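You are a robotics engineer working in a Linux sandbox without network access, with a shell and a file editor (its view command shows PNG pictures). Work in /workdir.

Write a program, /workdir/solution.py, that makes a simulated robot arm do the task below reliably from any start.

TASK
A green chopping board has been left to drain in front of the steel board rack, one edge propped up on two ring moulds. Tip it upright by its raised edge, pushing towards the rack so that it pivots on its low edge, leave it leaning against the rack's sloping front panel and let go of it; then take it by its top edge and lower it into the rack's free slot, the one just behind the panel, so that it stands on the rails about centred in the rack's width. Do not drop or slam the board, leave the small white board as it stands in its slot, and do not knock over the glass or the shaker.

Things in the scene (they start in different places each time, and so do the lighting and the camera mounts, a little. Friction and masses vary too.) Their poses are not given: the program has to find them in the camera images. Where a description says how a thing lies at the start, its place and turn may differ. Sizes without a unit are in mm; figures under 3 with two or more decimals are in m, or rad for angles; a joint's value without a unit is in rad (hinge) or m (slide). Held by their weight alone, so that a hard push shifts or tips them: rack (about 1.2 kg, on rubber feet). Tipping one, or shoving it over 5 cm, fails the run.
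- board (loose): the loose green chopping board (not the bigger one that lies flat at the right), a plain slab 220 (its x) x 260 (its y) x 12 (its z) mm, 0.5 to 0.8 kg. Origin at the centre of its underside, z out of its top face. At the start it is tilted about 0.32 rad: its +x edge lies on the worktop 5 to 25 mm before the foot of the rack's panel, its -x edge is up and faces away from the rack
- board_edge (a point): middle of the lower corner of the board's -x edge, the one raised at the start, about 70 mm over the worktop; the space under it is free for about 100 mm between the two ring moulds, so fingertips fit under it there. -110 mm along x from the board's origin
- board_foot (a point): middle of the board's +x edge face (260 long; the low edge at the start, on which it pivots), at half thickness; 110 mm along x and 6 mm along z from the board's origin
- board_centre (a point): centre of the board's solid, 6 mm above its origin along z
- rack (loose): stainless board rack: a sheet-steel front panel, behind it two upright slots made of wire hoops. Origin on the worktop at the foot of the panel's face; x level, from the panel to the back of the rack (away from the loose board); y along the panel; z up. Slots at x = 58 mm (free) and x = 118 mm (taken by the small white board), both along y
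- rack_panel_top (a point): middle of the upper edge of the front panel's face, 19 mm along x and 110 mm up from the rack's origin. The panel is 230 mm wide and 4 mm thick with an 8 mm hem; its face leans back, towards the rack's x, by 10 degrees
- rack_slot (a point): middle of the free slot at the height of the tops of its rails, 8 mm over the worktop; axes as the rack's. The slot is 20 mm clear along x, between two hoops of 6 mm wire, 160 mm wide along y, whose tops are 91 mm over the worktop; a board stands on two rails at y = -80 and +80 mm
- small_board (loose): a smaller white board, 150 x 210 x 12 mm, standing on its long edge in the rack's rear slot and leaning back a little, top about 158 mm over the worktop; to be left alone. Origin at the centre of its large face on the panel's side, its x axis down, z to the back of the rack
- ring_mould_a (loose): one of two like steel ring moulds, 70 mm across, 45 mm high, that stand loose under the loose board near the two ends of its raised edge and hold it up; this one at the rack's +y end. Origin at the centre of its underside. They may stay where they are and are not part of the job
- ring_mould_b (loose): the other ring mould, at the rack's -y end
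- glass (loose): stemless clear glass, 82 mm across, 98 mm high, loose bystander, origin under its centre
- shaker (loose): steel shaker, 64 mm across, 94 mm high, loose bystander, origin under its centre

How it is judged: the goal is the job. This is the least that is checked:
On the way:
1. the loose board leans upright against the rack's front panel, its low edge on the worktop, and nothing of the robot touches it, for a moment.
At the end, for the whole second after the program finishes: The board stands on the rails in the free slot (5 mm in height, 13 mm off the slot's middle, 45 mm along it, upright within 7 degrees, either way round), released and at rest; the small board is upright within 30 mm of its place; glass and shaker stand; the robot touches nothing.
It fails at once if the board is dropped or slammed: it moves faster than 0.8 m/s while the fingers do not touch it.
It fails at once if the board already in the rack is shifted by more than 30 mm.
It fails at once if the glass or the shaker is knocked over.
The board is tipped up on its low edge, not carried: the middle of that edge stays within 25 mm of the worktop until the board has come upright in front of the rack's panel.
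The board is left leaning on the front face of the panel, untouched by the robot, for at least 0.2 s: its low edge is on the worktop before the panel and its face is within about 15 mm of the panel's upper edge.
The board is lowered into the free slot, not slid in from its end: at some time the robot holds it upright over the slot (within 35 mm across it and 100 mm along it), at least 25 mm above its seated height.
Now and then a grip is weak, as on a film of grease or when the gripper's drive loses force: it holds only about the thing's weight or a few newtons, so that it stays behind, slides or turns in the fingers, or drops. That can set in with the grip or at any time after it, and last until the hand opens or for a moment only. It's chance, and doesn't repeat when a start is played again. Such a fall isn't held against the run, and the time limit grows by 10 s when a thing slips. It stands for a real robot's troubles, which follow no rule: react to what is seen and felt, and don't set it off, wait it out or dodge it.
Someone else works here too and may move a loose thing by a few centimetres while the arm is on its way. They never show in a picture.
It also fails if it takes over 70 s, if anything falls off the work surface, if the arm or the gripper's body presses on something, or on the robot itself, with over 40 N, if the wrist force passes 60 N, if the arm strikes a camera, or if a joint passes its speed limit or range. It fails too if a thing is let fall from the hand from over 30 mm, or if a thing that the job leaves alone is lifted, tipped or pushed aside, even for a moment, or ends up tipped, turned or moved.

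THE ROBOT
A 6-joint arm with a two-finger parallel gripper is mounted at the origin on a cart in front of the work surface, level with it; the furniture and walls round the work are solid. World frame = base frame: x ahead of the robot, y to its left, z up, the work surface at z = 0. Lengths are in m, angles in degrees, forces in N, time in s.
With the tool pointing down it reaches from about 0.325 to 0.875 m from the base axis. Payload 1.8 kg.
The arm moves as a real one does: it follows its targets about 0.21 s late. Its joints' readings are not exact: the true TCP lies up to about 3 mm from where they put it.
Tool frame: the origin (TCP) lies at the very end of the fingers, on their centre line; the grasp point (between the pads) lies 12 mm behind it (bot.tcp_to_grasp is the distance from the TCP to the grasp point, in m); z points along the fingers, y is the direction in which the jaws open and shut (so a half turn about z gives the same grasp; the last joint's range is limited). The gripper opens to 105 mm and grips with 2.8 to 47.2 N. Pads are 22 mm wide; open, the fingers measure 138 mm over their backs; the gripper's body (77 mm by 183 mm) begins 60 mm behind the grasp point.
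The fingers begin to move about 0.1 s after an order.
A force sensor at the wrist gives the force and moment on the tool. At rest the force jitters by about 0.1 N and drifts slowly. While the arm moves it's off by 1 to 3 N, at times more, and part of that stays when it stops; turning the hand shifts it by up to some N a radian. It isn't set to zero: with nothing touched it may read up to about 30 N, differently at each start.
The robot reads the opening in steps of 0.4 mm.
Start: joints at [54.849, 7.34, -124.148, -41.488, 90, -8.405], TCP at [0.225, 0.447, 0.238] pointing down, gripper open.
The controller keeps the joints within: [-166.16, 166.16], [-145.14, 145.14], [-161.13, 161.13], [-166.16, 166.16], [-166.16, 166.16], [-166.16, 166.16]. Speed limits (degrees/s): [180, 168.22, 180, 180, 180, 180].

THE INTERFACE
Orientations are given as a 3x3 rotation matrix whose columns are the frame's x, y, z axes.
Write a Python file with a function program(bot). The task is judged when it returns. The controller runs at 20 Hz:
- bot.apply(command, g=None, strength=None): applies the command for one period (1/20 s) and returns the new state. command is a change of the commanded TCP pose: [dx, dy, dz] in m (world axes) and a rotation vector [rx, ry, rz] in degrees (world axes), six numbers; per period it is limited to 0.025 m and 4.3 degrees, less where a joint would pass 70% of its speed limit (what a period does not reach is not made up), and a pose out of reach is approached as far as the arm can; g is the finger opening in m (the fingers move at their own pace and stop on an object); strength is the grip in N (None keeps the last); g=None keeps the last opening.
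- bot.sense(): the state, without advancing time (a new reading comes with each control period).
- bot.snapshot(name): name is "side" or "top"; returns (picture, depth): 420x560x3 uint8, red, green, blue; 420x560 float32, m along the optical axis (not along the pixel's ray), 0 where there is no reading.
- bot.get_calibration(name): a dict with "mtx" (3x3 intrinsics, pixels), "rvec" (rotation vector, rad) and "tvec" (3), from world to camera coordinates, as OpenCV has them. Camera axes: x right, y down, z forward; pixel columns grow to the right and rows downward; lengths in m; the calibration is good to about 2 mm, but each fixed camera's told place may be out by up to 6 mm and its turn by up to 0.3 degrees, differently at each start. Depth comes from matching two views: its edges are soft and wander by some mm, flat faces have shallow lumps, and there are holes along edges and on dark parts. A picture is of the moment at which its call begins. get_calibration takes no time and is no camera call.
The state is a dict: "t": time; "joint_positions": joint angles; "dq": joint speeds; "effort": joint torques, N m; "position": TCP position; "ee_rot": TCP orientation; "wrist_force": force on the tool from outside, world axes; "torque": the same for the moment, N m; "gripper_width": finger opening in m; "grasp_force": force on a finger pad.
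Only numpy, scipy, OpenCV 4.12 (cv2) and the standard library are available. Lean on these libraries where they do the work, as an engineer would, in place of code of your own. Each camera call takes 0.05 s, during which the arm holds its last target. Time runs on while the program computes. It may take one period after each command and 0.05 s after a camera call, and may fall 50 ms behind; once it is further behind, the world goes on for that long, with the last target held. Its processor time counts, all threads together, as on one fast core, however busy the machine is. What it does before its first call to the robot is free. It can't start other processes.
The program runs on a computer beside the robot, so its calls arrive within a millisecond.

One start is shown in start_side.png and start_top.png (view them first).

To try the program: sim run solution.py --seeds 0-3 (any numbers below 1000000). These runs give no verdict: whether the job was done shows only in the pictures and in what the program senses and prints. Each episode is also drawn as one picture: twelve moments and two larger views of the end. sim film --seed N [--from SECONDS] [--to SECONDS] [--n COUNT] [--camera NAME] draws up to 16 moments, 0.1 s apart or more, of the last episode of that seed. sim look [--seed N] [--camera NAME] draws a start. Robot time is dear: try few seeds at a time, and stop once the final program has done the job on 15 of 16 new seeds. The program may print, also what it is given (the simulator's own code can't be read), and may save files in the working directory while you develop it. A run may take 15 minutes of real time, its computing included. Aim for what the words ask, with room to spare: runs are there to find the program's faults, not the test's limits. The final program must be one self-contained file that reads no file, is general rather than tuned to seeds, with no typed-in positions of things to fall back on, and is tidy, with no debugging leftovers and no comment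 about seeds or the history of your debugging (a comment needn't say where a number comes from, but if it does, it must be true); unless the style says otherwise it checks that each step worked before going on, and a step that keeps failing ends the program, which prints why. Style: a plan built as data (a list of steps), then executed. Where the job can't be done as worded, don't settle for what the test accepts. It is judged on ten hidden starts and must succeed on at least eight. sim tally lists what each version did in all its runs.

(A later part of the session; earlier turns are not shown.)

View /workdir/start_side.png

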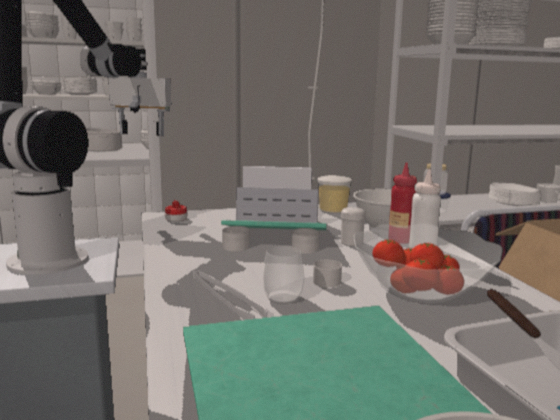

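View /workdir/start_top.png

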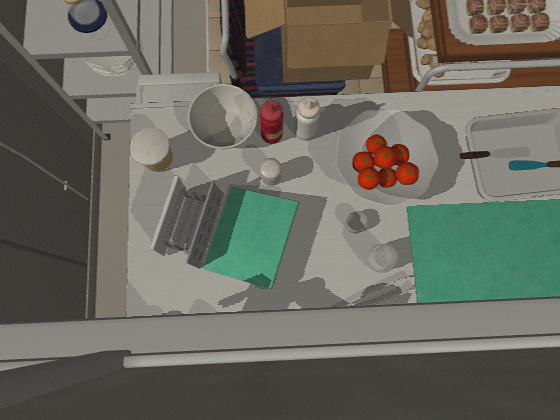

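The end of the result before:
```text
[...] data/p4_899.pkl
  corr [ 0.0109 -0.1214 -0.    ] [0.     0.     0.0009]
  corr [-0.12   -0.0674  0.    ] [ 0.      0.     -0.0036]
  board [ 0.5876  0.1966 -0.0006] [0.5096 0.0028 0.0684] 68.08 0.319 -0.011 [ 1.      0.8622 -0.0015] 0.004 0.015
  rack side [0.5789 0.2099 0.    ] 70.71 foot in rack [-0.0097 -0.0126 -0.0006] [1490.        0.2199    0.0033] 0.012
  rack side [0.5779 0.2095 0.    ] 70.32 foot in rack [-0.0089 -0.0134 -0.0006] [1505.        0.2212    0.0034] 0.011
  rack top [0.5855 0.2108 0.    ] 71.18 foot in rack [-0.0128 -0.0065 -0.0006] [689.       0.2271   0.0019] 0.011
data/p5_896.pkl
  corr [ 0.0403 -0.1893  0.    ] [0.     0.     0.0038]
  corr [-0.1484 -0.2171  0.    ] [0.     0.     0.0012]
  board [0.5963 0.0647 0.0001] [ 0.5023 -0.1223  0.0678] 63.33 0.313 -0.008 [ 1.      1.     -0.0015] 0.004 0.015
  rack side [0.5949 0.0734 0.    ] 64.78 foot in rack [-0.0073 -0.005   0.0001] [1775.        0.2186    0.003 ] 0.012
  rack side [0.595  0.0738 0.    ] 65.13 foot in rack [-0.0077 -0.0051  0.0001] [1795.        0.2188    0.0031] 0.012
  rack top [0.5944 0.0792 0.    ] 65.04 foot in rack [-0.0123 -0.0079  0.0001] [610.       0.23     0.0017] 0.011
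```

```bash
cd /workdir; cat > act.py <<'E'


# ---------------------------------------------------------------- moving

PERIOD = 0.05
SLOT = np.array([0.058, 0.0, 0.008])
HOOP_TOP = 0.091
FULL_OPEN = 0.105
FULL_GRIP = 47.0
TRAVEL_HEIGHT = 0.28
HOOK_REACH = 0.038
GRASP_DEPTH = 0.048
CAGE = 0.020
CLEAR_OPEN = 0.055


def ease(s):
    return s * s * (3 - 2 * s)


def between(a, b, s):
    return Pose(a.p + s * (b.p - a.p), turn(s * rotvec(b.R @ a.R.T)) @ a.R)


class Arm:
    def __init__(self, bot):
        self.bot = bot
        self.state = bot.sense()
        self.target = self.pose

    @property
    def pose(self):
        return Pose(np.array(self.state["position"]), np.array(self.state["ee_rot"]))

    @property
    def force(self):
        return np.array(self.state["wrist_force"])

    @property
    def width(self):
        return self.state["gripper_width"]

    def command(self, pose, opening=None):
        change = np.r_[pose.p - self.target.p, np.degrees(rotvec(pose.R @ self.target.R.T))]
        self.state = self.bot.apply(change, g=opening, strength=FULL_GRIP)
        self.target = pose

    def wait(self, seconds):
        forces = []
        for _ in range(round(seconds / PERIOD)):
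            self.command(self.target)
            forces.append(self.force)
        return np.mean(forces, axis=0)

    def follow(self, path, seconds, opening=None, stop=None):
        count = max(2, int(np.ceil(seconds / PERIOD)))
        for i in range(1, count + 9):
            s = ease(min(i / count, 1))
            self.command(path(s), opening(s) if opening else None)
            if stop and stop():
                self.halt()
                return False
        return True

    def halt(self):
        self.command(self.pose)
        self.wait(0.3)

    def move(self, goal, speed=0.2, stop=None):
        start = self.target
        seconds = 1.5 * max(np.linalg.norm(goal.p - start.p) / speed,
                            np.linalg.norm(rotvec(goal.R @ start.R.T)) / np.radians(55), 0.2)
        return self.follow(lambda s: between(start, goal, s), seconds, stop=stop)

    def fingers(self, opening, seconds):
        start = self.width
        self.follow(lambda s: self.target, seconds, opening=lambda s: start + s * (opening - start))

    def pushed(self, limit):
        rest = self.wait(0.1)
        return lambda: np.linalg.norm(self.force - rest) > limit


def tool_axes(frame, pitch):
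    """Tool orientation pointing along the frame's x, dipped by `pitch`, jaws in that vertical plane."""
    z = frame.R @ [np.cos(pitch), 0, -np.sin(pitch)]
    y = frame.R @ [-np.sin(pitch), 0, -np.cos(pitch)]
    return np.c_[np.cross(y, z), y, z]


def tilt_of(board, frame):
    down = frame.R.T @ board.R[:, 0]
    return np.arctan2(-down[2], down[0])


def tipping_pose(hinge, tilt, pitch, opening):
    edge = BOARD[0] * np.array([-np.cos(tilt), 0, np.sin(tilt)])
    if tilt > np.pi / 2:
        edge += BOARD[2] * np.array([1 - np.sin(tilt), 0, -np.cos(tilt)])
    R = tool_axes(hinge, pitch)
    return Pose(hinge.world(edge) + R @ [0, -opening / 2, HOOK_REACH], R)


def program(bot):
    arm = Arm(bot)
    top, side = Camera(bot, "top"), Camera(bot, "side")
    def lying():
        board = find_board(top.look())
        hinge = level_frame(board.world([HALF[0], 0, -HALF[2]]), board.R[:, 0])
        return hinge, tilt_of(board, hinge)
    hinge, tilt = lying()
    rack = find_rack(top.look(), hinge)
    rs = find_rack(side.look(), hinge)
    side.pose = side.pose.shifted(rack.p - rs.p)
    yaw = lambda R: round(np.degrees(np.arctan2(R[1, 0], R[0, 0])), 2)
    print('rack', rack.p, yaw(rack.R), 'side', rack.local(rs.p), yaw(rs.R), 'hinge', rack.local(hinge.p), yaw(hinge.R), tilt)
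    pitch = np.radians(50)
    hook = tipping_pose(hinge, tilt, pitch, FULL_OPEN)
    hover = hook.shifted(hook.R @ [0, 0.008, -0.08])
    start = arm.target
    high = hover.shifted(UP * (TRAVEL_HEIGHT - hover.p[2]))
    arm.move(high, 0.35)
    arm.move(hover)
    bot.mark('hover')
    h2, tilt = lying()
    print('hinge again', hinge.local(h2.p), yaw(h2.R), tilt, find_board.q)
    hinge = h2
    hook = tipping_pose(hinge, tilt, pitch, FULL_OPEN)
    print(arm.move(hook.shifted(hook.R @ [0, 0.008, 0]), 0.08, arm.pushed(6)))
    bot.mark('hooked')
    arm.move(hook, 0.03)
    gap = max(0, -rack.local(hinge.p)[0] - BOARD[2])
    end = np.pi / 2 + np.arctan2(PANEL_TOP[0] + gap, PANEL_TOP[2]) - np.radians(1.5)
    th = lambda s: tilt + s * (end - tilt)
    w = lambda s: np.interp(th(s), np.radians([28, 78]), [FULL_OPEN, CAGE])
    ph = lambda s: np.logaddexp(pitch * 12, th(s) * 12) / 12
    print(arm.follow(lambda s: tipping_pose(hinge, th(s), ph(s), w(s)), 6, w, arm.pushed(12)))
    bot.mark('tipped')
    arm.fingers(CLEAR_OPEN, 1.2)
    arm.move(arm.target.shifted(arm.target.R @ [0, 0, -HOOK_REACH - 0.025]), 0.12)
    arm.wait(0.3)
    bot.mark('leaning')
    board = find_board(side.look())
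    print('leaning', rack.local(board.world([HALF[0], 0, 0])), np.degrees(tilt_of(board, rack)), yaw(board.R[:, 1:]) - 90, board.R[2, 1], find_board.q)
    fr = level_frame(board.p, np.cross(board.R[:, 1], UP) * np.sign(board.R[:, 1] @ rack.R[:, 1]))
    lean = tilt_of(board, fr)
    R = tool_axes(fr, lean)
    grasp = Pose(board.world([GRASP_DEPTH - HALF[0], 0, 0]) + R @ [0, 0.003, 0], R)
    arm.move(grasp.shifted(R @ [0, 0, -GRASP_DEPTH - 0.02]))
    print(arm.move(grasp, 0.1, arm.pushed(6)))
    f0 = arm.wait(0.2)
    arm.fingers(0.0, 1.0)
    print('grip', arm.width, arm.state['grasp_force'], (arm.wait(0.2) - f0) @ rack.R)
    bot.mark('gripped')
    def inhand():
        b = find_board(side.look())
        e = arm.pose.local(b.world([-HALF[0], 0, 0]))
        print('in hand', e, np.degrees(arm.pose.R.T @ b.R[:, 0]), np.degrees(arm.pose.R.T @ b.R[:, 2]), find_board.q)
        return b
    inhand()
    arm.move(grasp.shifted(UP * 0.125), 0.12)
    print('weight', (arm.wait(0.2) - f0) @ rack.R)
    bot.mark('lifted')
    inhand()
    over = Pose(rack.world([SLOT[0], 0, 0.125 + BOARD[0] - GRASP_DEPTH]), tool_axes(rack, np.pi / 2))
    arm.move(over, 0.1)
    bot.mark('over')
    for _ in range(3):
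        v = side.look()
        b = inhand()
        r = find_rack(v, rack)
        print('rack now', rack.local(r.p), yaw(r.R), 'board in rack', r.local(b.p), r.local(b.world([HALF[0], 0, 0])), find_rack.q)
    over = over.shifted(rack.R[:, 0] * (SLOT[0] - r.local(b.p)[0]))
    arm.move(over)
    ok = arm.move(over.shifted(-UP * 0.055), 0.04, arm.pushed(5))
    print('entered', ok)
    if ok:
        mid = arm.target
        for sg in (1, -1):
            f = arm.wait(0.3)
            for i in range(60):
                arm.command(arm.target.shifted(rack.R[:, 0] * sg * 0.0002))
                if -(arm.force - f) @ rack.R[:, 0] * sg > 1.5: break
            print('touch', sg, rack.local(arm.pose.p)[0], 'planned', rack.local(mid.p)[0])
            arm.move(mid)
        print(arm.move(over.shifted(-UP * 0.125), 0.04, arm.pushed(5)), arm.pose.p[2] - BOARD[0] + GRASP_DEPTH)
        bot.mark('seated')
        arm.fingers(0.04, 0.8)
        arm.move(arm.target.shifted(UP * 0.08))
        b = find_board(side.look())
        print('end', rack.local(b.world([HALF[0], 0, 0])), np.degrees(tilt_of(b, rack)))
        bot.mark('end')
E
cat > harness.py <<'E'


import pickle as _pk, os as _os, time as _tm
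np.set_printoptions(precision=4, suppress=True, linewidth=170)
_program = program
class _Rec:
    def __init__(s, b):
        s.b = b; s.log = []; s.marks = []; s.snaps = []; s.tcp_to_grasp = b.tcp_to_grasp
    def sense(s): return s.b.sense()
    def get_calibration(s, n): return s.b.get_calibration(n)
    def snapshot(s, n):
        r = s.b.snapshot(n); s.snaps.append((n, s.b.sense(), r)); return r
    def apply(s, c, g=None, strength=None):
        st = s.b.apply(c, g=g, strength=strength); s.log.append((np.array(c), g, st)); return st
    def mark(s, n):
        s.marks.append((n, s.b.sense(), s.b.snapshot('top'), s.b.snapshot('side'))); print('--', n, round(s.b.sense()['t'], 2))
def program(bot):
    r = _Rec(bot)
    try: _program(r)
    finally:
        f = '/workdir/logs/%d_%d.pkl' % (_tm.time(), _os.getpid()); print('log', f)
        _pk.dump(dict(log=r.log, marks=r.marks, snaps=r.snaps, cal={n: bot.get_calibration(n) for n in ('top', 'side')}), open(f, 'wb'))
E
mkdir -p logs; cat perc.py act.py harness.py > dev.py; sim run dev.py --seeds 1; ls pics
```

```text
seed 1: ran (39.19 s, 0.09 s of it while the program computed)
  peaks (forces smoothed over 0.04 s; joint_speed as a share of its limit): {'wrist_N': 11.36, 'joint_speed': 0.28}
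  printed:
    rack [0.6033 0.2404 0.    ] 87.72 side [-0.0016 -0.0054  0.    ] 87.12 hinge [-0.0126 -0.0027  0.    ] 86.95 0.32296163206941897
    -- hover 4.75
    hinge again [-0.0007 -0.0006  0.    ] 86.65 0.31512656321983434 (np.float64(1.0), np.float64(0.8062678062678063), np.float64(-0.0017381414678423826))
    True
    -- hooked 6.95
    True
    -- tipped 14.4
    -- leaning 17.6
    leaning [-0.008  -0.0066 -0.0018] 99.6879303211436 -93.18 0.004586662957743441 (np.float64(1.0), np.float64(0.8223684210526315), np.float64(-0.0014783151371822048))
    True
    grip 0.01178 46.95094406604767 [ 0.8777 -0.9454 -1.0354]
    -- gripped 21.85
    in hand [-0.0003 -0.0009 -0.047 ] [ 0.1054 -0.2761 57.295 ] [-0.3938 57.2938  0.2768] (np.float64(0.8727272727272727), np.float64(0.8233532934131736), np.float64(-0.00175349906172371))
    weight [ 0.206  -0.2342 -5.4126]
    -- lifted 24.2
    in hand [ 0.0001 -0.0016 -0.0479] [-0.0348 -0.058  57.2957] [ 0.1859 57.2954  0.0581] (np.float64(0.8898550724637682), np.float64(1.0), np.float64(-0.001949664044903258))
    -- over 25.4
    in hand [ 0.0001 -0.0024 -0.0476] [-0.1528  0.2194 57.2952] [ 0.2396 57.2949 -0.2187] (np.float64(0.8727810650887574), np.float64(1.0), np.float64(-0.0018840811106741332))
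    rack now [-0.0009  0.0005  0.    ] 86.28 board in rack [0.0602 0.     0.2357] [0.0596 0.     0.1257] (1398, np.float64(0.21641432897133633), np.float64(0.003512318669091176))
    in hand [-0.0003 -0.0003 -0.0476] [ 0.0414 -0.936  57.2881] [ 0.0193 57.2881  0.936 ] (np.float64(0.8846153846153846), np.float64(1.0), np.float64(-0.0019316676631545514))
    rack now [-0.0007 -0.0016  0.    ] 87.88 board in rack [0.0601 0.0006 0.2358] [0.0618 0.0002 0.1258] (1411, np.float64(0.21964110296375078), np.float64(0.003472587447392616))
    in hand [ 0.0002 -0.002  -0.0475] [-0.1653 -0.1178 57.2954] [ 0.1202 57.2955  0.1182] (np.float64(0.875), np.float64(1.0), np.float64(-0.0019931110307000463))
    rack now [-0.0001  0.0003  0.    ] 87.35 board in rack [ 0.0596 -0.0009  0.2357] [ 0.0597 -0.0008  0.1257] (1402, np.float64(0.2178840221464609), np.float64(0.0034016313716938537))
    entered True
    touch 1 0.05968850942993304 planned 0.05637289669539479
    touch -1 0.0580629395252003 planned 0.05637289669539479
    False 0.006085062902577473
    -- seated 35.4
    end [ 0.0547 -0.0022  0.0049] 91.16791105182696
    -- end 37.8
    log /workdir/logs/1799221444_1040.pkl
seed 1 drawn, picture: /workdir/pics/film_7_1.png
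1 run
film_7_1.png
```

View /workdir/pics/film_7_1.png

```bash
cd /workdir; cat > lg.py <<'E'
import pickle,sys,glob,numpy as np,cv2
np.set_printoptions(precision=1,suppress=True,linewidth=170)
f=sys.argv[1] if sys.argv[1]!='-' else sorted(glob.glob('logs/*'))[-1]
d=pickle.load(open(f,'rb'));a,b,k=float(sys.argv[2]),float(sys.argv[3]),int(sys.argv[4])
f0=d['log'][0][2]['wrist_force']
for c,g,s in d['log'][::k]:
    if a<=s['t']<=b: print('%.2f'%s['t'],s['position']*1e3,'pitch %.0f'%np.degrees(np.arctan2(-s['ee_rot'][2,2],s['ee_rot'][1,2])),'F',s['wrist_force']-f0,'g',g and round(g*1e3,1),round(s['gripper_width']*1e3,1),round(s['grasp_force'],1),'M',(s['torque']*100))
M=d['marks']
if M:
    T=[np.vstack([m[2][0][60:320,110:390],m[3][0][30:330,140:420]]) for m in M]
    while len(T)%5: T.append(T[0]*0)
    cv2.imwrite('t.png',cv2.resize(np.vstack([np.hstack(T[i:i+5]) for i in range(0,len(T),5)])[...,::-1],None,fx=1.3,fy=1.3))
E
python3 lg.py - 0 40 5
```

View /workdir/t.png

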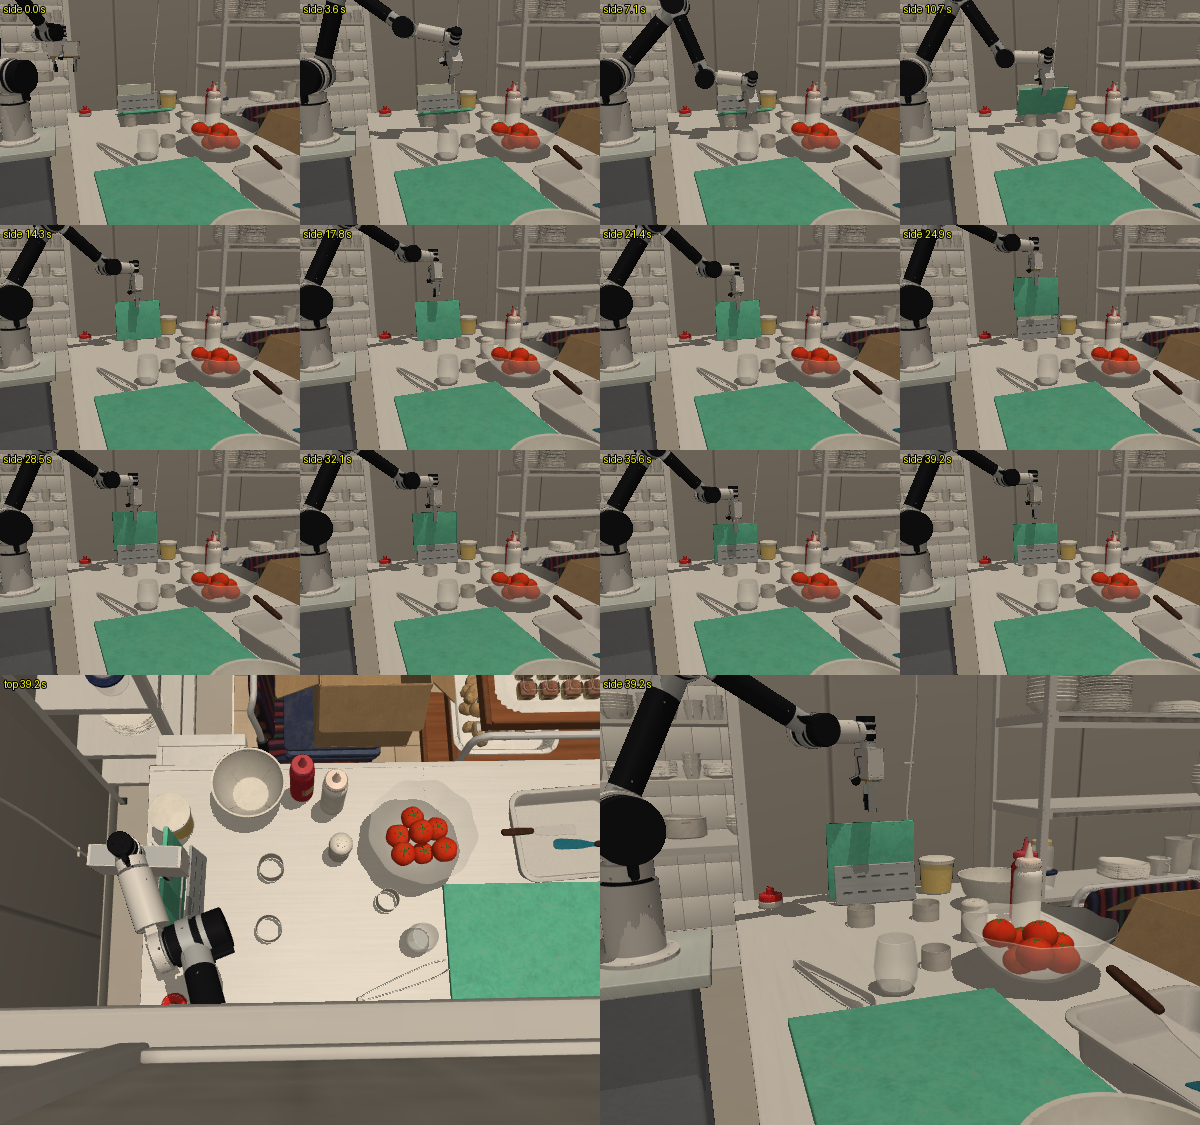

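```text
0.30 [224.7 446.  237.6] pitch 90 F [0. 0. 0.] g None 105.3 0.0 M [-5.4  1.3 -6. ]
0.55 [227.  445.2 239.5] pitch 90 F [-0.3  1.1 -0.1] g None 105.3 0.0 M [-3.7  6.9 -4.1]
0.80 [246.7 424.  242.5] pitch 88 F [-0.6 -0.2  0. ] g None 105.3 0.0 M [-5.5  3.2 -6. ]
1.05 [281.5 385.3 246.7] pitch 84 F [-1.6 -0.1  1. ] g None 105.3 0.0 M [-9.3  0.8 -6.5]
1.30 [329.4 334.  253.9] pitch 79 F [-1.2 -0.2  1.3] g None 105.3 0.0 M [-16.6  -0.   -6.1]
1.55 [379.6 272.  256.4] pitch 73 F [-1.3  0.3 -1.2] g None 105.3 0.0 M [-25.6   0.5  -5.5]
1.80 [435.8 209.  267.1] pitch 67 F [-2.2  0.7  0.8] g None 105.3 0.0 M [-31.3   0.2  -7.2]
2.05 [489.5 147.9 273. ] pitch 61 F [-1.7 -0.4 -0.7] g None 105.3 0.0 M [-40.1   4.2  -8.5]
2.30 [536.3  94.1 278.3] pitch 56 F [-0.3 -0.3 -1. ] g None 105.3 0.0 M [-43.6   1.8  -8.5]
2.55 [571.3  53.5 282.1] pitch 52 F [-1.9 -0.4 -2.2] g None 105.3 0.0 M [-45.8   6.1  -9. ]
2.80 [590.5  31.5 282.6] pitch 51 F [-2.1 -1.  -0.7] g None 105.3 0.0 M [-48.7   8.4  -9.4]
3.05 [594.5  27.6 281.5] pitch 50 F [-2.2 -0.7 -1.6] g None 105.3 0.0 M [-47.2  10.5  -8.2]
3.30 [594.9  27.2 280.6] pitch 50 F [-2.4 -0.4 -1.4] g None 105.3 0.0 M [-46.   10.2  -7.2]
3.55 [597.   26.3 264.1] pitch 50 F [-2.6 -0.2 -2. ] g None 105.3 0.0 M [-47.6   7.5  -8.3]
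3.80 [597.3  26.2 223.4] pitch 50 F [-1.2 -0.8 -1.2] g None 105.3 0.0 M [-47.5   8.5  -9.2]
4.05 [597.2  26.2 176.5] pitch 50 F [-1.9  0.4 -1.3] g None 105.3 0.0 M [-50.3   8.4  -8.9]
4.30 [596.4  26.5 141.4] pitch 50 F [-1.4 -0.4 -1.9] g None 105.3 0.0 M [-48.2   7.7  -8.1]
4.55 [595.7  26.7 132.9] pitch 50 F [-1.9 -0.6 -1.4] g None 105.3 0.0 M [-49.2   7.8  -9.1]
4.95 [595.1  26.9 131.6] pitch 50 F [-2.2 -0.9 -1.4] g None 105.3 0.0 M [-47.3   8.7  -9.4]
5.20 [595.4  26.9 130.6] pitch 50 F [-2.2 -0.5 -1.2] g None 105.3 0.0 M [-46.4   9.6  -8.5]
5.45 [595.8  29.2 123.1] pitch 50 F [-1.9 -1.  -1.5] g None 105.3 0.0 M [-48.4   8.5  -9.8]
5.70 [596.   42.4 110.3] pitch 50 F [-2.5 -0.8 -1.9] g None 105.3 0.0 M [-48.4   7.9  -8.7]
5.95 [596.5  55.3  95.5] pitch 50 F [-2.8 -0.5 -1.8] g None 105.3 0.0 M [-47.6   7.6  -7.5]
6.20 [596.9  66.5  81.6] pitch 50 F [-2.5 -0.  -1.2] g None 105.3 0.0 M [-48.2  10.   -8. ]
6.45 [597.2  74.2  71.8] pitch 50 F [-1.9 -0.6 -1.8] g None 105.3 0.0 M [-47.3   8.3  -8.6]
6.70 [597.5  76.7  68.9] pitch 50 F [-2.2 -0.8 -1.3] g None 105.3 0.0 M [-45.4   8.2  -7.3]
7.05 [597.6  76.9  68.8] pitch 50 F [-1.8 -0.7 -1.5] g None 105.3 0.0 M [-48.    7.9  -9.2]
7.30 [597.1  78.9  68.7] pitch 50 F [-2.2 -1.1 -1.7] g None 105.3 0.0 M [-47.8   8.3  -7.2]
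7.55 [596.4  82.8  69.4] pitch 50 F [-2.4 -0.9 -1.6] g None 105.3 0.0 M [-48.    7.7  -8.1]
7.80 [597.3  83.1  72.6] pitch 50 F [-2.8 -1.2 -3.4] g None 105.3 1.0 M [-69.   16.3  -5.9]
8.05 [597.5  83.1  73.3] pitch 50 F [-2.7 -1.1 -3.9] g 105.0 105.3 1.0 M [-71.2  18.6  -5. ]
8.30 [598.   83.4  74.9] pitch 50 F [-3.  -0.9 -3.7] g 105.0 104.9 1.0 M [-69.2  18.3  -3.6]
8.55 [599.3  84.5  79.9] pitch 50 F [-2.5 -1.1 -3.9] g 105.0 104.9 1.1 M [-71.9  12.   -8.5]
8.80 [599.   86.8  85.6] pitch 50 F [-1.6 -1.7 -4.1] g 105.0 104.9 1.1 M [-73.9   1.  -10.8]
9.05 [598.3  90.5  93.4] pitch 50 F [-1.2 -2.  -4.1] g 105.0 104.9 1.1 M [-78.9   3.6  -9.7]
9.30 [598.5  95.4 103.5] pitch 50 F [-1.3 -1.2 -3.6] g 102.9 104.9 1.1 M [-75.5   0.7 -12.3]
9.55 [598.4 100.3 113.8] pitch 50 F [-1.3 -1.7 -3. ] g 96.4 99.9 1.1 M [-81.3  -0.1 -12.7]
9.80 [597.9 106.  123.8] pitch 50 F [-1.6 -2.9 -2. ] g 89.3 93.1 1.1 M [-80.7  -0.1 -15.2]
10.05 [597.5 113.4 134.1] pitch 50 F [-1.3 -2.5 -1.9] g 81.6 85.5 1.1 M [-81.9   7.7  -8.9]
10.30 [599.2 121.5 144.9] pitch 51 F [-2.  -2.  -3.2] g 73.5 77.5 0.8 M [-66.7  19.4  -2.4]
10.55 [600.5 130.7 154.7] pitch 52 F [-2.8 -1.9 -3.7] g 65.1 69.5 0.8 M [-66.2  20.   -6.1]
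10.80 [601.  141.2 162.1] pitch 55 F [-2.9 -0.5 -3.3] g 56.6 60.8 0.7 M [-64.9  10.6  -6.6]
11.05 [601.8 152.4 168.1] pitch 59 F [-3.4 -1.3 -2. ] g 48.0 52.4 0.7 M [-61.9  16.1  -4.4]
11.30 [602.9 163.9 173. ] pitch 63 F [-2.8 -0.7 -2.1] g 39.4 43.7 0.6 M [-55.1  11.3  -7.6]
11.55 [603.6 175.3 176.6] pitch 68 F [-2.5 -1.7 -1.1] g 31.1 35.3 0.5 M [-45.2  11.   -7.1]
11.80 [604.3 186.6 179.4] pitch 72 F [-2.  -0.6 -1.2] g 23.1 27.0 0.4 M [-36.4   9.8  -7.3]
12.05 [605.  197.6 181.7] pitch 77 F [-1.5 -1.1 -1.1] g 20.0 20.1 0.3 M [-28.6   6.7  -7.9]
12.30 [606.2 210.6 186.4] pitch 81 F [-1.6 -0.6 -0.1] g 20.0 20.1 0.1 M [-19.    3.2  -7.6]
12.55 [606.7 223.3 186.7] pitch 85 F [-1.6 -0.2  0.9] g 20.0 20.1 0.0 M [-9.   3.8 -8.2]
12.80 [606.8 234.7 183.2] pitch 89 F [-2.  -0.3  0.1] g 20.0 20.1 0.0 M [-4.8  4.7 -7.1]
13.05 [607.4 244.8 182.9] pitch 92 F [-2.4  0.2  0.5] g 20.0 20.1 0.0 M [ 1.1  2.7 -7.1]
13.30 [607.8 253.1 182.3] pitch 95 F [-1.6  0.6  0.4] g 20.0 20.1 0.0 M [ 3.5  2.2 -9.4]
13.55 [608.1 259.6 181.7] pitch 97 F [-2.3  0.6  0.5] g 20.0 20.1 0.1 M [10.4  5.2 -6.6]
13.80 [608.4 263.7 181.2] pitch 98 F [-1.9 -0.1  0. ] g 20.0 20.1 0.0 M [ 9.2  2.2 -6.1]
14.05 [608.5 265.5 181. ] pitch 99 F [-2.   0.1  0.3] g 20.0 20.1 0.0 M [ 9.3  4.3 -8.3]
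14.30 [608.6 265.7 181.1] pitch 99 F [-2.   0.2  0.3] g 20.0 20.1 0.0 M [ 8.9  2.1 -7.8]
14.65 [608.6 265.8 181. ] pitch 99 F [-2.1  0.1  0.3] g 24.0 21.3 0.0 M [ 9.8  3.5 -7.3]
14.90 [608.6 265.8 181. ] pitch 99 F [-2.1  0.3  0.2] g 33.3 28.1 0.0 M [ 9.3  2.7 -6.7]
15.15 [608.6 265.8 181. ] pitch 99 F [-2.1  0.2  0.1] g 44.0 38.4 0.0 M [ 9.5  2.2 -8.5]
15.40 [608.6 265.8 181. ] pitch 99 F [-2.   0.3  0.2] g 52.4 48.6 0.0 M [ 8.9  2.4 -6.7]
15.65 [608.5 265.8 181. ] pitch 99 F [-2.   0.2  0.2] g 55.0 54.3 0.0 M [11.   3.  -7.6]
15.90 [608.5 265.8 181. ] pitch 99 F [-2.   0.2  0.3] g 55.0 55.1 0.0 M [ 8.8  1.2 -7.7]
16.15 [608.5 265.8 181. ] pitch 99 F [-1.9  0.4  0.5] g None 55.1 0.0 M [ 9.3 -1.4 -9.2]
16.40 [607.5 267.  185.2] pitch 99 F [-2.1  0.5 -0.5] g None 55.1 0.0 M [ 8.2  2.1 -6.5]
16.65 [609.3 271.8 217.3] pitch 99 F [-2.2 -0.   0.6] g None 55.1 0.0 M [ 8.7  2.  -9. ]
16.90 [609.4 274.9 238.9] pitch 99 F [-1.7  0.1  0.3] g None 55.1 0.0 M [10.9  1.  -9.1]
17.15 [609.1 275.3 242.3] pitch 99 F [-1.9  0.3  0.1] g None 55.1 0.0 M [ 9.7  2.9 -7.9]
17.40 [609.1 275.4 242.9] pitch 99 F [-2.1  0.1  0.1] g None 55.1 0.0 M [ 8.8  2.7 -8.1]
17.80 [609.2 275.4 243.2] pitch 99 F [-2.2  0.3  0.1] g None 55.1 0.0 M [ 7.1  3.6 -7.6]
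18.05 [609.5 274.6 243.3] pitch 99 F [-2.1  0.4 -0. ] g None 55.1 0.0 M [ 7.7  4.5 -9.1]
18.30 [610.9 273.9 240.8] pitch 100 F [-1.8  0.6  0.2] g None 55.1 0.0 M [ 8.7  0.9 -7.7]
18.55 [610.6 271.9 236.9] pitch 100 F [-2.3  0.3  0.6] g None 55.1 0.0 M [ 6.8  2.1 -6.6]
18.80 [611.3 269.8 234.1] pitch 100 F [-2.   0.4  0.7] g None 55.1 0.0 M [ 9.5  3.7 -6.5]
19.05 [611.1 267.1 218.3] pitch 100 F [-2.3  0.5  0.2] g None 55.1 0.0 M [ 8.   2.4 -7. ]
19.30 [610.8 263.1 195.6] pitch 100 F [-1.9 -0.1 -0.3] g None 55.1 0.0 M [10.   2.  -7.7]
19.55 [610.5 259.8 176.2] pitch 100 F [-2.1  0.1 -0.1] g None 55.1 0.0 M [ 9.   4.2 -8.5]
19.80 [610.5 258.7 169.8] pitch 100 F [-2.  -0.   0.4] g None 55.1 0.0 M [ 9.6  2.1 -7.2]
20.05 [610.6 258.7 169.8] pitch 100 F [-2.3  0.2  0.3] g None 55.1 0.0 M [10.5  1.3 -5.9]
20.30 [610.6 258.7 169.7] pitch 100 F [-2.2  0.2  0.2] g 51.8 54.7 0.0 M [ 9.1  2.  -6.9]
20.55 [610.5 258.5 168.7] pitch 100 F [-2.1  0.2  0.3] g 35.7 44.8 0.0 M [ 7.6  2.6 -9.2]
20.80 [610.5 258.5 168.7] pitch 100 F [-2.   0.1  0.3] g 15.5 25.8 0.0 M [10.1  2.4 -7.5]
21.05 [610.5 258.5 168.6] pitch 100 F [-1.2  1.1 -0.8] g 1.5 11.8 47.0 M [ 41.1 -11.7  -0.3]
21.30 [610.5 258.5 168.7] pitch 100 F [-1.3  1.  -0.8] g 0.0 11.8 47.0 M [41.8 -9.4  0.4]
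21.55 [610.5 258.5 168.7] pitch 100 F [-1.2  1.2 -0.7] g 0.0 11.8 47.0 M [ 42.  -11.6  -0. ]
21.95 [610.5 258.5 168.6] pitch 100 F [-1.2  1.  -0.8] g None 11.8 47.0 M [41.9 -9.5 -0.6]
22.20 [610.5 258.5 168.7] pitch 100 F [-1.2  1.  -0.6] g None 11.8 47.0 M [ 40.9 -11.    0.6]
22.45 [606.4 257.1 176.6] pitch 100 F [-2.  -0.1 -5.7] g None 11.8 47.0 M [31.5  9.4 -9.2]
22.70 [610.  258.3 207.9] pitch 100 F [-2.3 -0.9 -4.8] g None 11.8 46.9 M [30.5 -0.4 -7.7]
22.95 [610.4 258.5 236.7] pitch 100 F [-1.5  0.6 -4. ] g None 11.8 46.9 M [33.9  1.8 -8. ]
23.20 [610.5 258.5 264.3] pitch 100 F [-1.1  0.4 -5.1] g None 11.8 46.9 M [30.1  0.8 -7.2]
23.45 [610.6 258.6 284.8] pitch 100 F [-2.3  0.6 -4.6] g None 11.8 47.0 M [31.   1.5 -7.4]
23.70 [610.6 258.5 293.1] pitch 100 F [-2.   0.4 -5.1] g None 11.8 46.9 M [31.4  2.8 -6.3]
23.95 [610.5 258.5 293.6] pitch 100 F [-1.9  0.5 -5.1] g None 11.8 46.9 M [33.   0.5 -5.9]
24.35 [610.5 258.5 294.1] pitch 100 F [-2.   0.2 -4.9] g None 11.8 47.0 M [31.5  2.2 -9.7]
24.60 [609.7 264.6 295.2] pitch 98 F [-2.9 -0.2 -5.7] g None 11.8 46.9 M [ 20.6   5.7 -10.3]
24.85 [610.7 281.8 299.6] pitch 93 F [-2.   0.1 -4.8] g None 11.8 47.0 M [11.   7.5 -8.5]
25.10 [608.2 293.8 298.6] pitch 90 F [-1.5 -0.1 -5. ] g None 11.8 47.0 M [ 0.5  5.5 -8. ]
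25.75 [606.  298.8 297.9] pitch 90 F [-1.9 -0.  -5.3] g None 11.8 47.0 M [-2.9  3.7 -9.7]
26.00 [605.7 298.7 297.5] pitch 90 F [-1.9 -0.  -5.1] g None 11.8 47.0 M [-2.5  3.  -6.6]
26.25 [605.2 298.5 298.2] pitch 90 F [-1.8 -0.1 -5.4] g None 11.8 47.0 M [-2.9  2.9 -7.3]
26.50 [605.1 298.5 298.1] pitch 90 F [-2.1 -0.  -5.9] g None 11.8 47.0 M [-3.8 10.2 -7.2]
26.75 [605.4 298.6 298.4] pitch 90 F [-2.  -0.1 -5.4] g None 11.8 47.0 M [-3.9  3.6 -8.1]
27.00 [605.1 298.5 297.3] pitch 90 F [-1.9 -0.1 -5.2] g None 11.8 47.0 M [-3.1  7.  -6.4]
27.25 [605.3 298.6 294.2] pitch 90 F [-2.1  0.  -4.5] g None 11.8 47.0 M [-2.1  4.7 -6. ]
27.50 [605.8 297.1 282.3] pitch 90 F [-2.2 -0.4 -4.9] g None 11.8 47.0 M [-3.2  6.  -7. ]
27.75 [606.  297.1 272.6] pitch 90 F [-2.4  0.2 -4.9] g None 11.8 47.0 M [-3.6  3.1 -7.8]
28.00 [605.9 297.1 262.8] pitch 90 F [-2.  -0.4 -5.1] g None 11.8 47.0 M [-2.4  3.2 -7.5]
28.25 [605.9 297.  254. ] pitch 90 F [-1.9 -0.3 -5.2] g None 11.8 47.0 M [-1.5  3.4 -8.1]
28.50 [605.9 297.  247.3] pitch 90 F [-1.4 -0.1 -4.8] g None 11.8 47.0 M [-2.4  3.7 -6.8]
28.75 [605.9 297.  243.6] pitch 90 F [-2.  -0.  -5.1] g None 11.8 47.0 M [-3.6  4.3 -7.1]
29.00 [606.  297.1 243.1] pitch 90 F [-1.9  0.  -5.2] g None 11.8 47.0 M [-1.9  1.3 -6.5]
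29.25 [605.9 297.  243. ] pitch 90 F [-2.   0.  -5.2] g None 11.8 47.0 M [-4.   4.5 -6.5]
29.50 [605.9 297.  242.9] pitch 90 F [-2.   0.1 -5.3] g None 11.8 47.0 M [-1.9  5.5 -8.4]
29.75 [605.9 297.  242.4] pitch 90 F [-1.9 -0.  -5.1] g None 11.8 47.0 M [-2.2  4.2 -6.9]
30.00 [605.9 297.  241.6] pitch 90 F [-1.8  0.1 -5.3] g None 11.8 46.9 M [-1.4  2.9 -4.9]
30.25 [605.8 297.  241. ] pitch 90 F [-2.1  0.1 -5. ] g None 11.8 47.0 M [-2.4  3.1 -8.4]
30.50 [606.3 300.  242.5] pitch 90 F [-1.8 -1.6 -6.1] g None 11.8 47.0 M [-61.2  13.1 -21.9]
30.75 [606.4 300.7 242.6] pitch 90 F [-2.4 -3.1 -6.6] g None 11.8 47.1 M [-114.5   25.9  -28.8]
31.00 [606.4 300.7 242.6] pitch 90 F [-2.2 -3.5 -6.5] g None 11.8 47.2 M [-124.4   26.6  -34.6]
31.25 [606.2 300.7 242.4] pitch 90 F [-2.7 -3.2 -3.4] g None 11.8 47.2 M [-127.    23.4  -36.3]
31.50 [605.6 299.  242.9] pitch 90 F [-2.  -0.9 -5.4] g None 11.8 47.0 M [-31.1  -1.5 -14.3]
31.75 [605.7 298.  243.1] pitch 90 F [-2.2 -0.1 -5.2] g None 11.8 47.0 M [-3.2  6.2 -8.6]
32.00 [605.7 297.5 243. ] pitch 90 F [-2.1  0.  -5.2] g None 11.8 47.0 M [-3.2  3.9 -7.6]
32.25 [605.8 297.3 243. ] pitch 90 F [-2.3 -0.3 -5.2] g None 11.8 47.0 M [-8.7  1.9 -7.5]
32.50 [605.8 297.1 243. ] pitch 90 F [-2.1 -0.2 -5.3] g None 11.8 47.0 M [-8.8  4.7 -7.6]
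32.75 [605.8 297.1 243. ] pitch 90 F [-2.3 -0.  -5.2] g None 11.8 47.0 M [-4.7  4.  -7.9]
33.00 [604.6 296.6 241.3] pitch 90 F [-2.9 -0.1 -5.3] g None 11.8 47.0 M [-7.8 14.6 -7.6]
33.25 [605.8 297.1 238.1] pitch 90 F [-1.8 -0.5 -4. ] g None 11.8 47.0 M [-3.3  5.8 -8.9]
33.50 [605.8 297.  227.6] pitch 90 F [-2.3 -0.  -5. ] g None 11.8 47.0 M [-3.1  4.5 -7.7]
33.75 [605.9 297.1 218.8] pitch 90 F [-2.1  0.1 -5.4] g None 11.8 47.0 M [ -3.5   4.3 -10.1]
34.00 [605.9 297.1 209. ] pitch 90 F [-2.  -0.8 -5. ] g None 11.8 47.0 M [-3.8  3.1 -8.8]
34.25 [605.9 297.1 199.2] pitch 90 F [-2.3 -0.3 -4.6] g None 11.8 47.0 M [-2.1  3.4 -9.4]
34.50 [605.9 297.1 190.1] pitch 90 F [-1.6 -0.  -5. ] g None 11.8 47.0 M [-2.1  5.5 -8.7]
34.75 [606.  297.  182.3] pitch 90 F [-2.3 -0.3 -5.3] g None 11.8 47.0 M [ 0.1  6.5 -9.1]
35.00 [606.8 297.3 178.1] pitch 90 F [-9.  -1.9  8.5] g None 11.8 47.0 M [-44.6 168.9 -10.5]
35.25 [607.1 297.4 178.1] pitch 90 F [-10.   -1.2   8.5] g None 11.8 47.0 M [-46.9 189.3  -9.4]
35.60 [607.1 297.2 177.9] pitch 90 F [-2.4 -0.2 -0.2] g 16.2 12.5 0.0 M [-2.3  6.5 -7.9]
35.85 [607.2 297.2 178. ] pitch 90 F [-2.1  0.1  0.2] g 28.5 22.0 0.0 M [-2.   4.7 -8.9]
36.10 [607.2 297.2 178. ] pitch 90 F [-2.2  0.   0.3] g 38.8 34.2 0.0 M [-2.9  2.8 -8.6]
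36.35 [606.5 296.9 177.3] pitch 90 F [-2.2 -0.1  0.3] g 40.0 39.9 0.0 M [-0.7  2.4 -8.3]
36.60 [606.3 296.9 177.1] pitch 90 F [-2.2 -0.1  0.3] g 40.0 39.9 0.0 M [-2.1  4.  -7.2]
36.85 [605.2 296.5 180.4] pitch 90 F [-2.3  0.1 -1.1] g None 39.9 0.0 M [-2.7  4.7 -7.8]
37.10 [606.6 297.  214. ] pitch 90 F [-2.1  0.2 -0.6] g None 39.9 0.0 M [-1.6  4.6 -6.7]
37.35 [607.2 297.2 251.9] pitch 90 F [-2.   0.6  0.4] g None 39.9 0.0 M [-2.3  3.6 -7.6]
37.60 [606.7 296.9 257.9] pitch 90 F [-1.9  0.1 -0. ] g None 39.9 0.0 M [-4.   4.6 -5.4]
```

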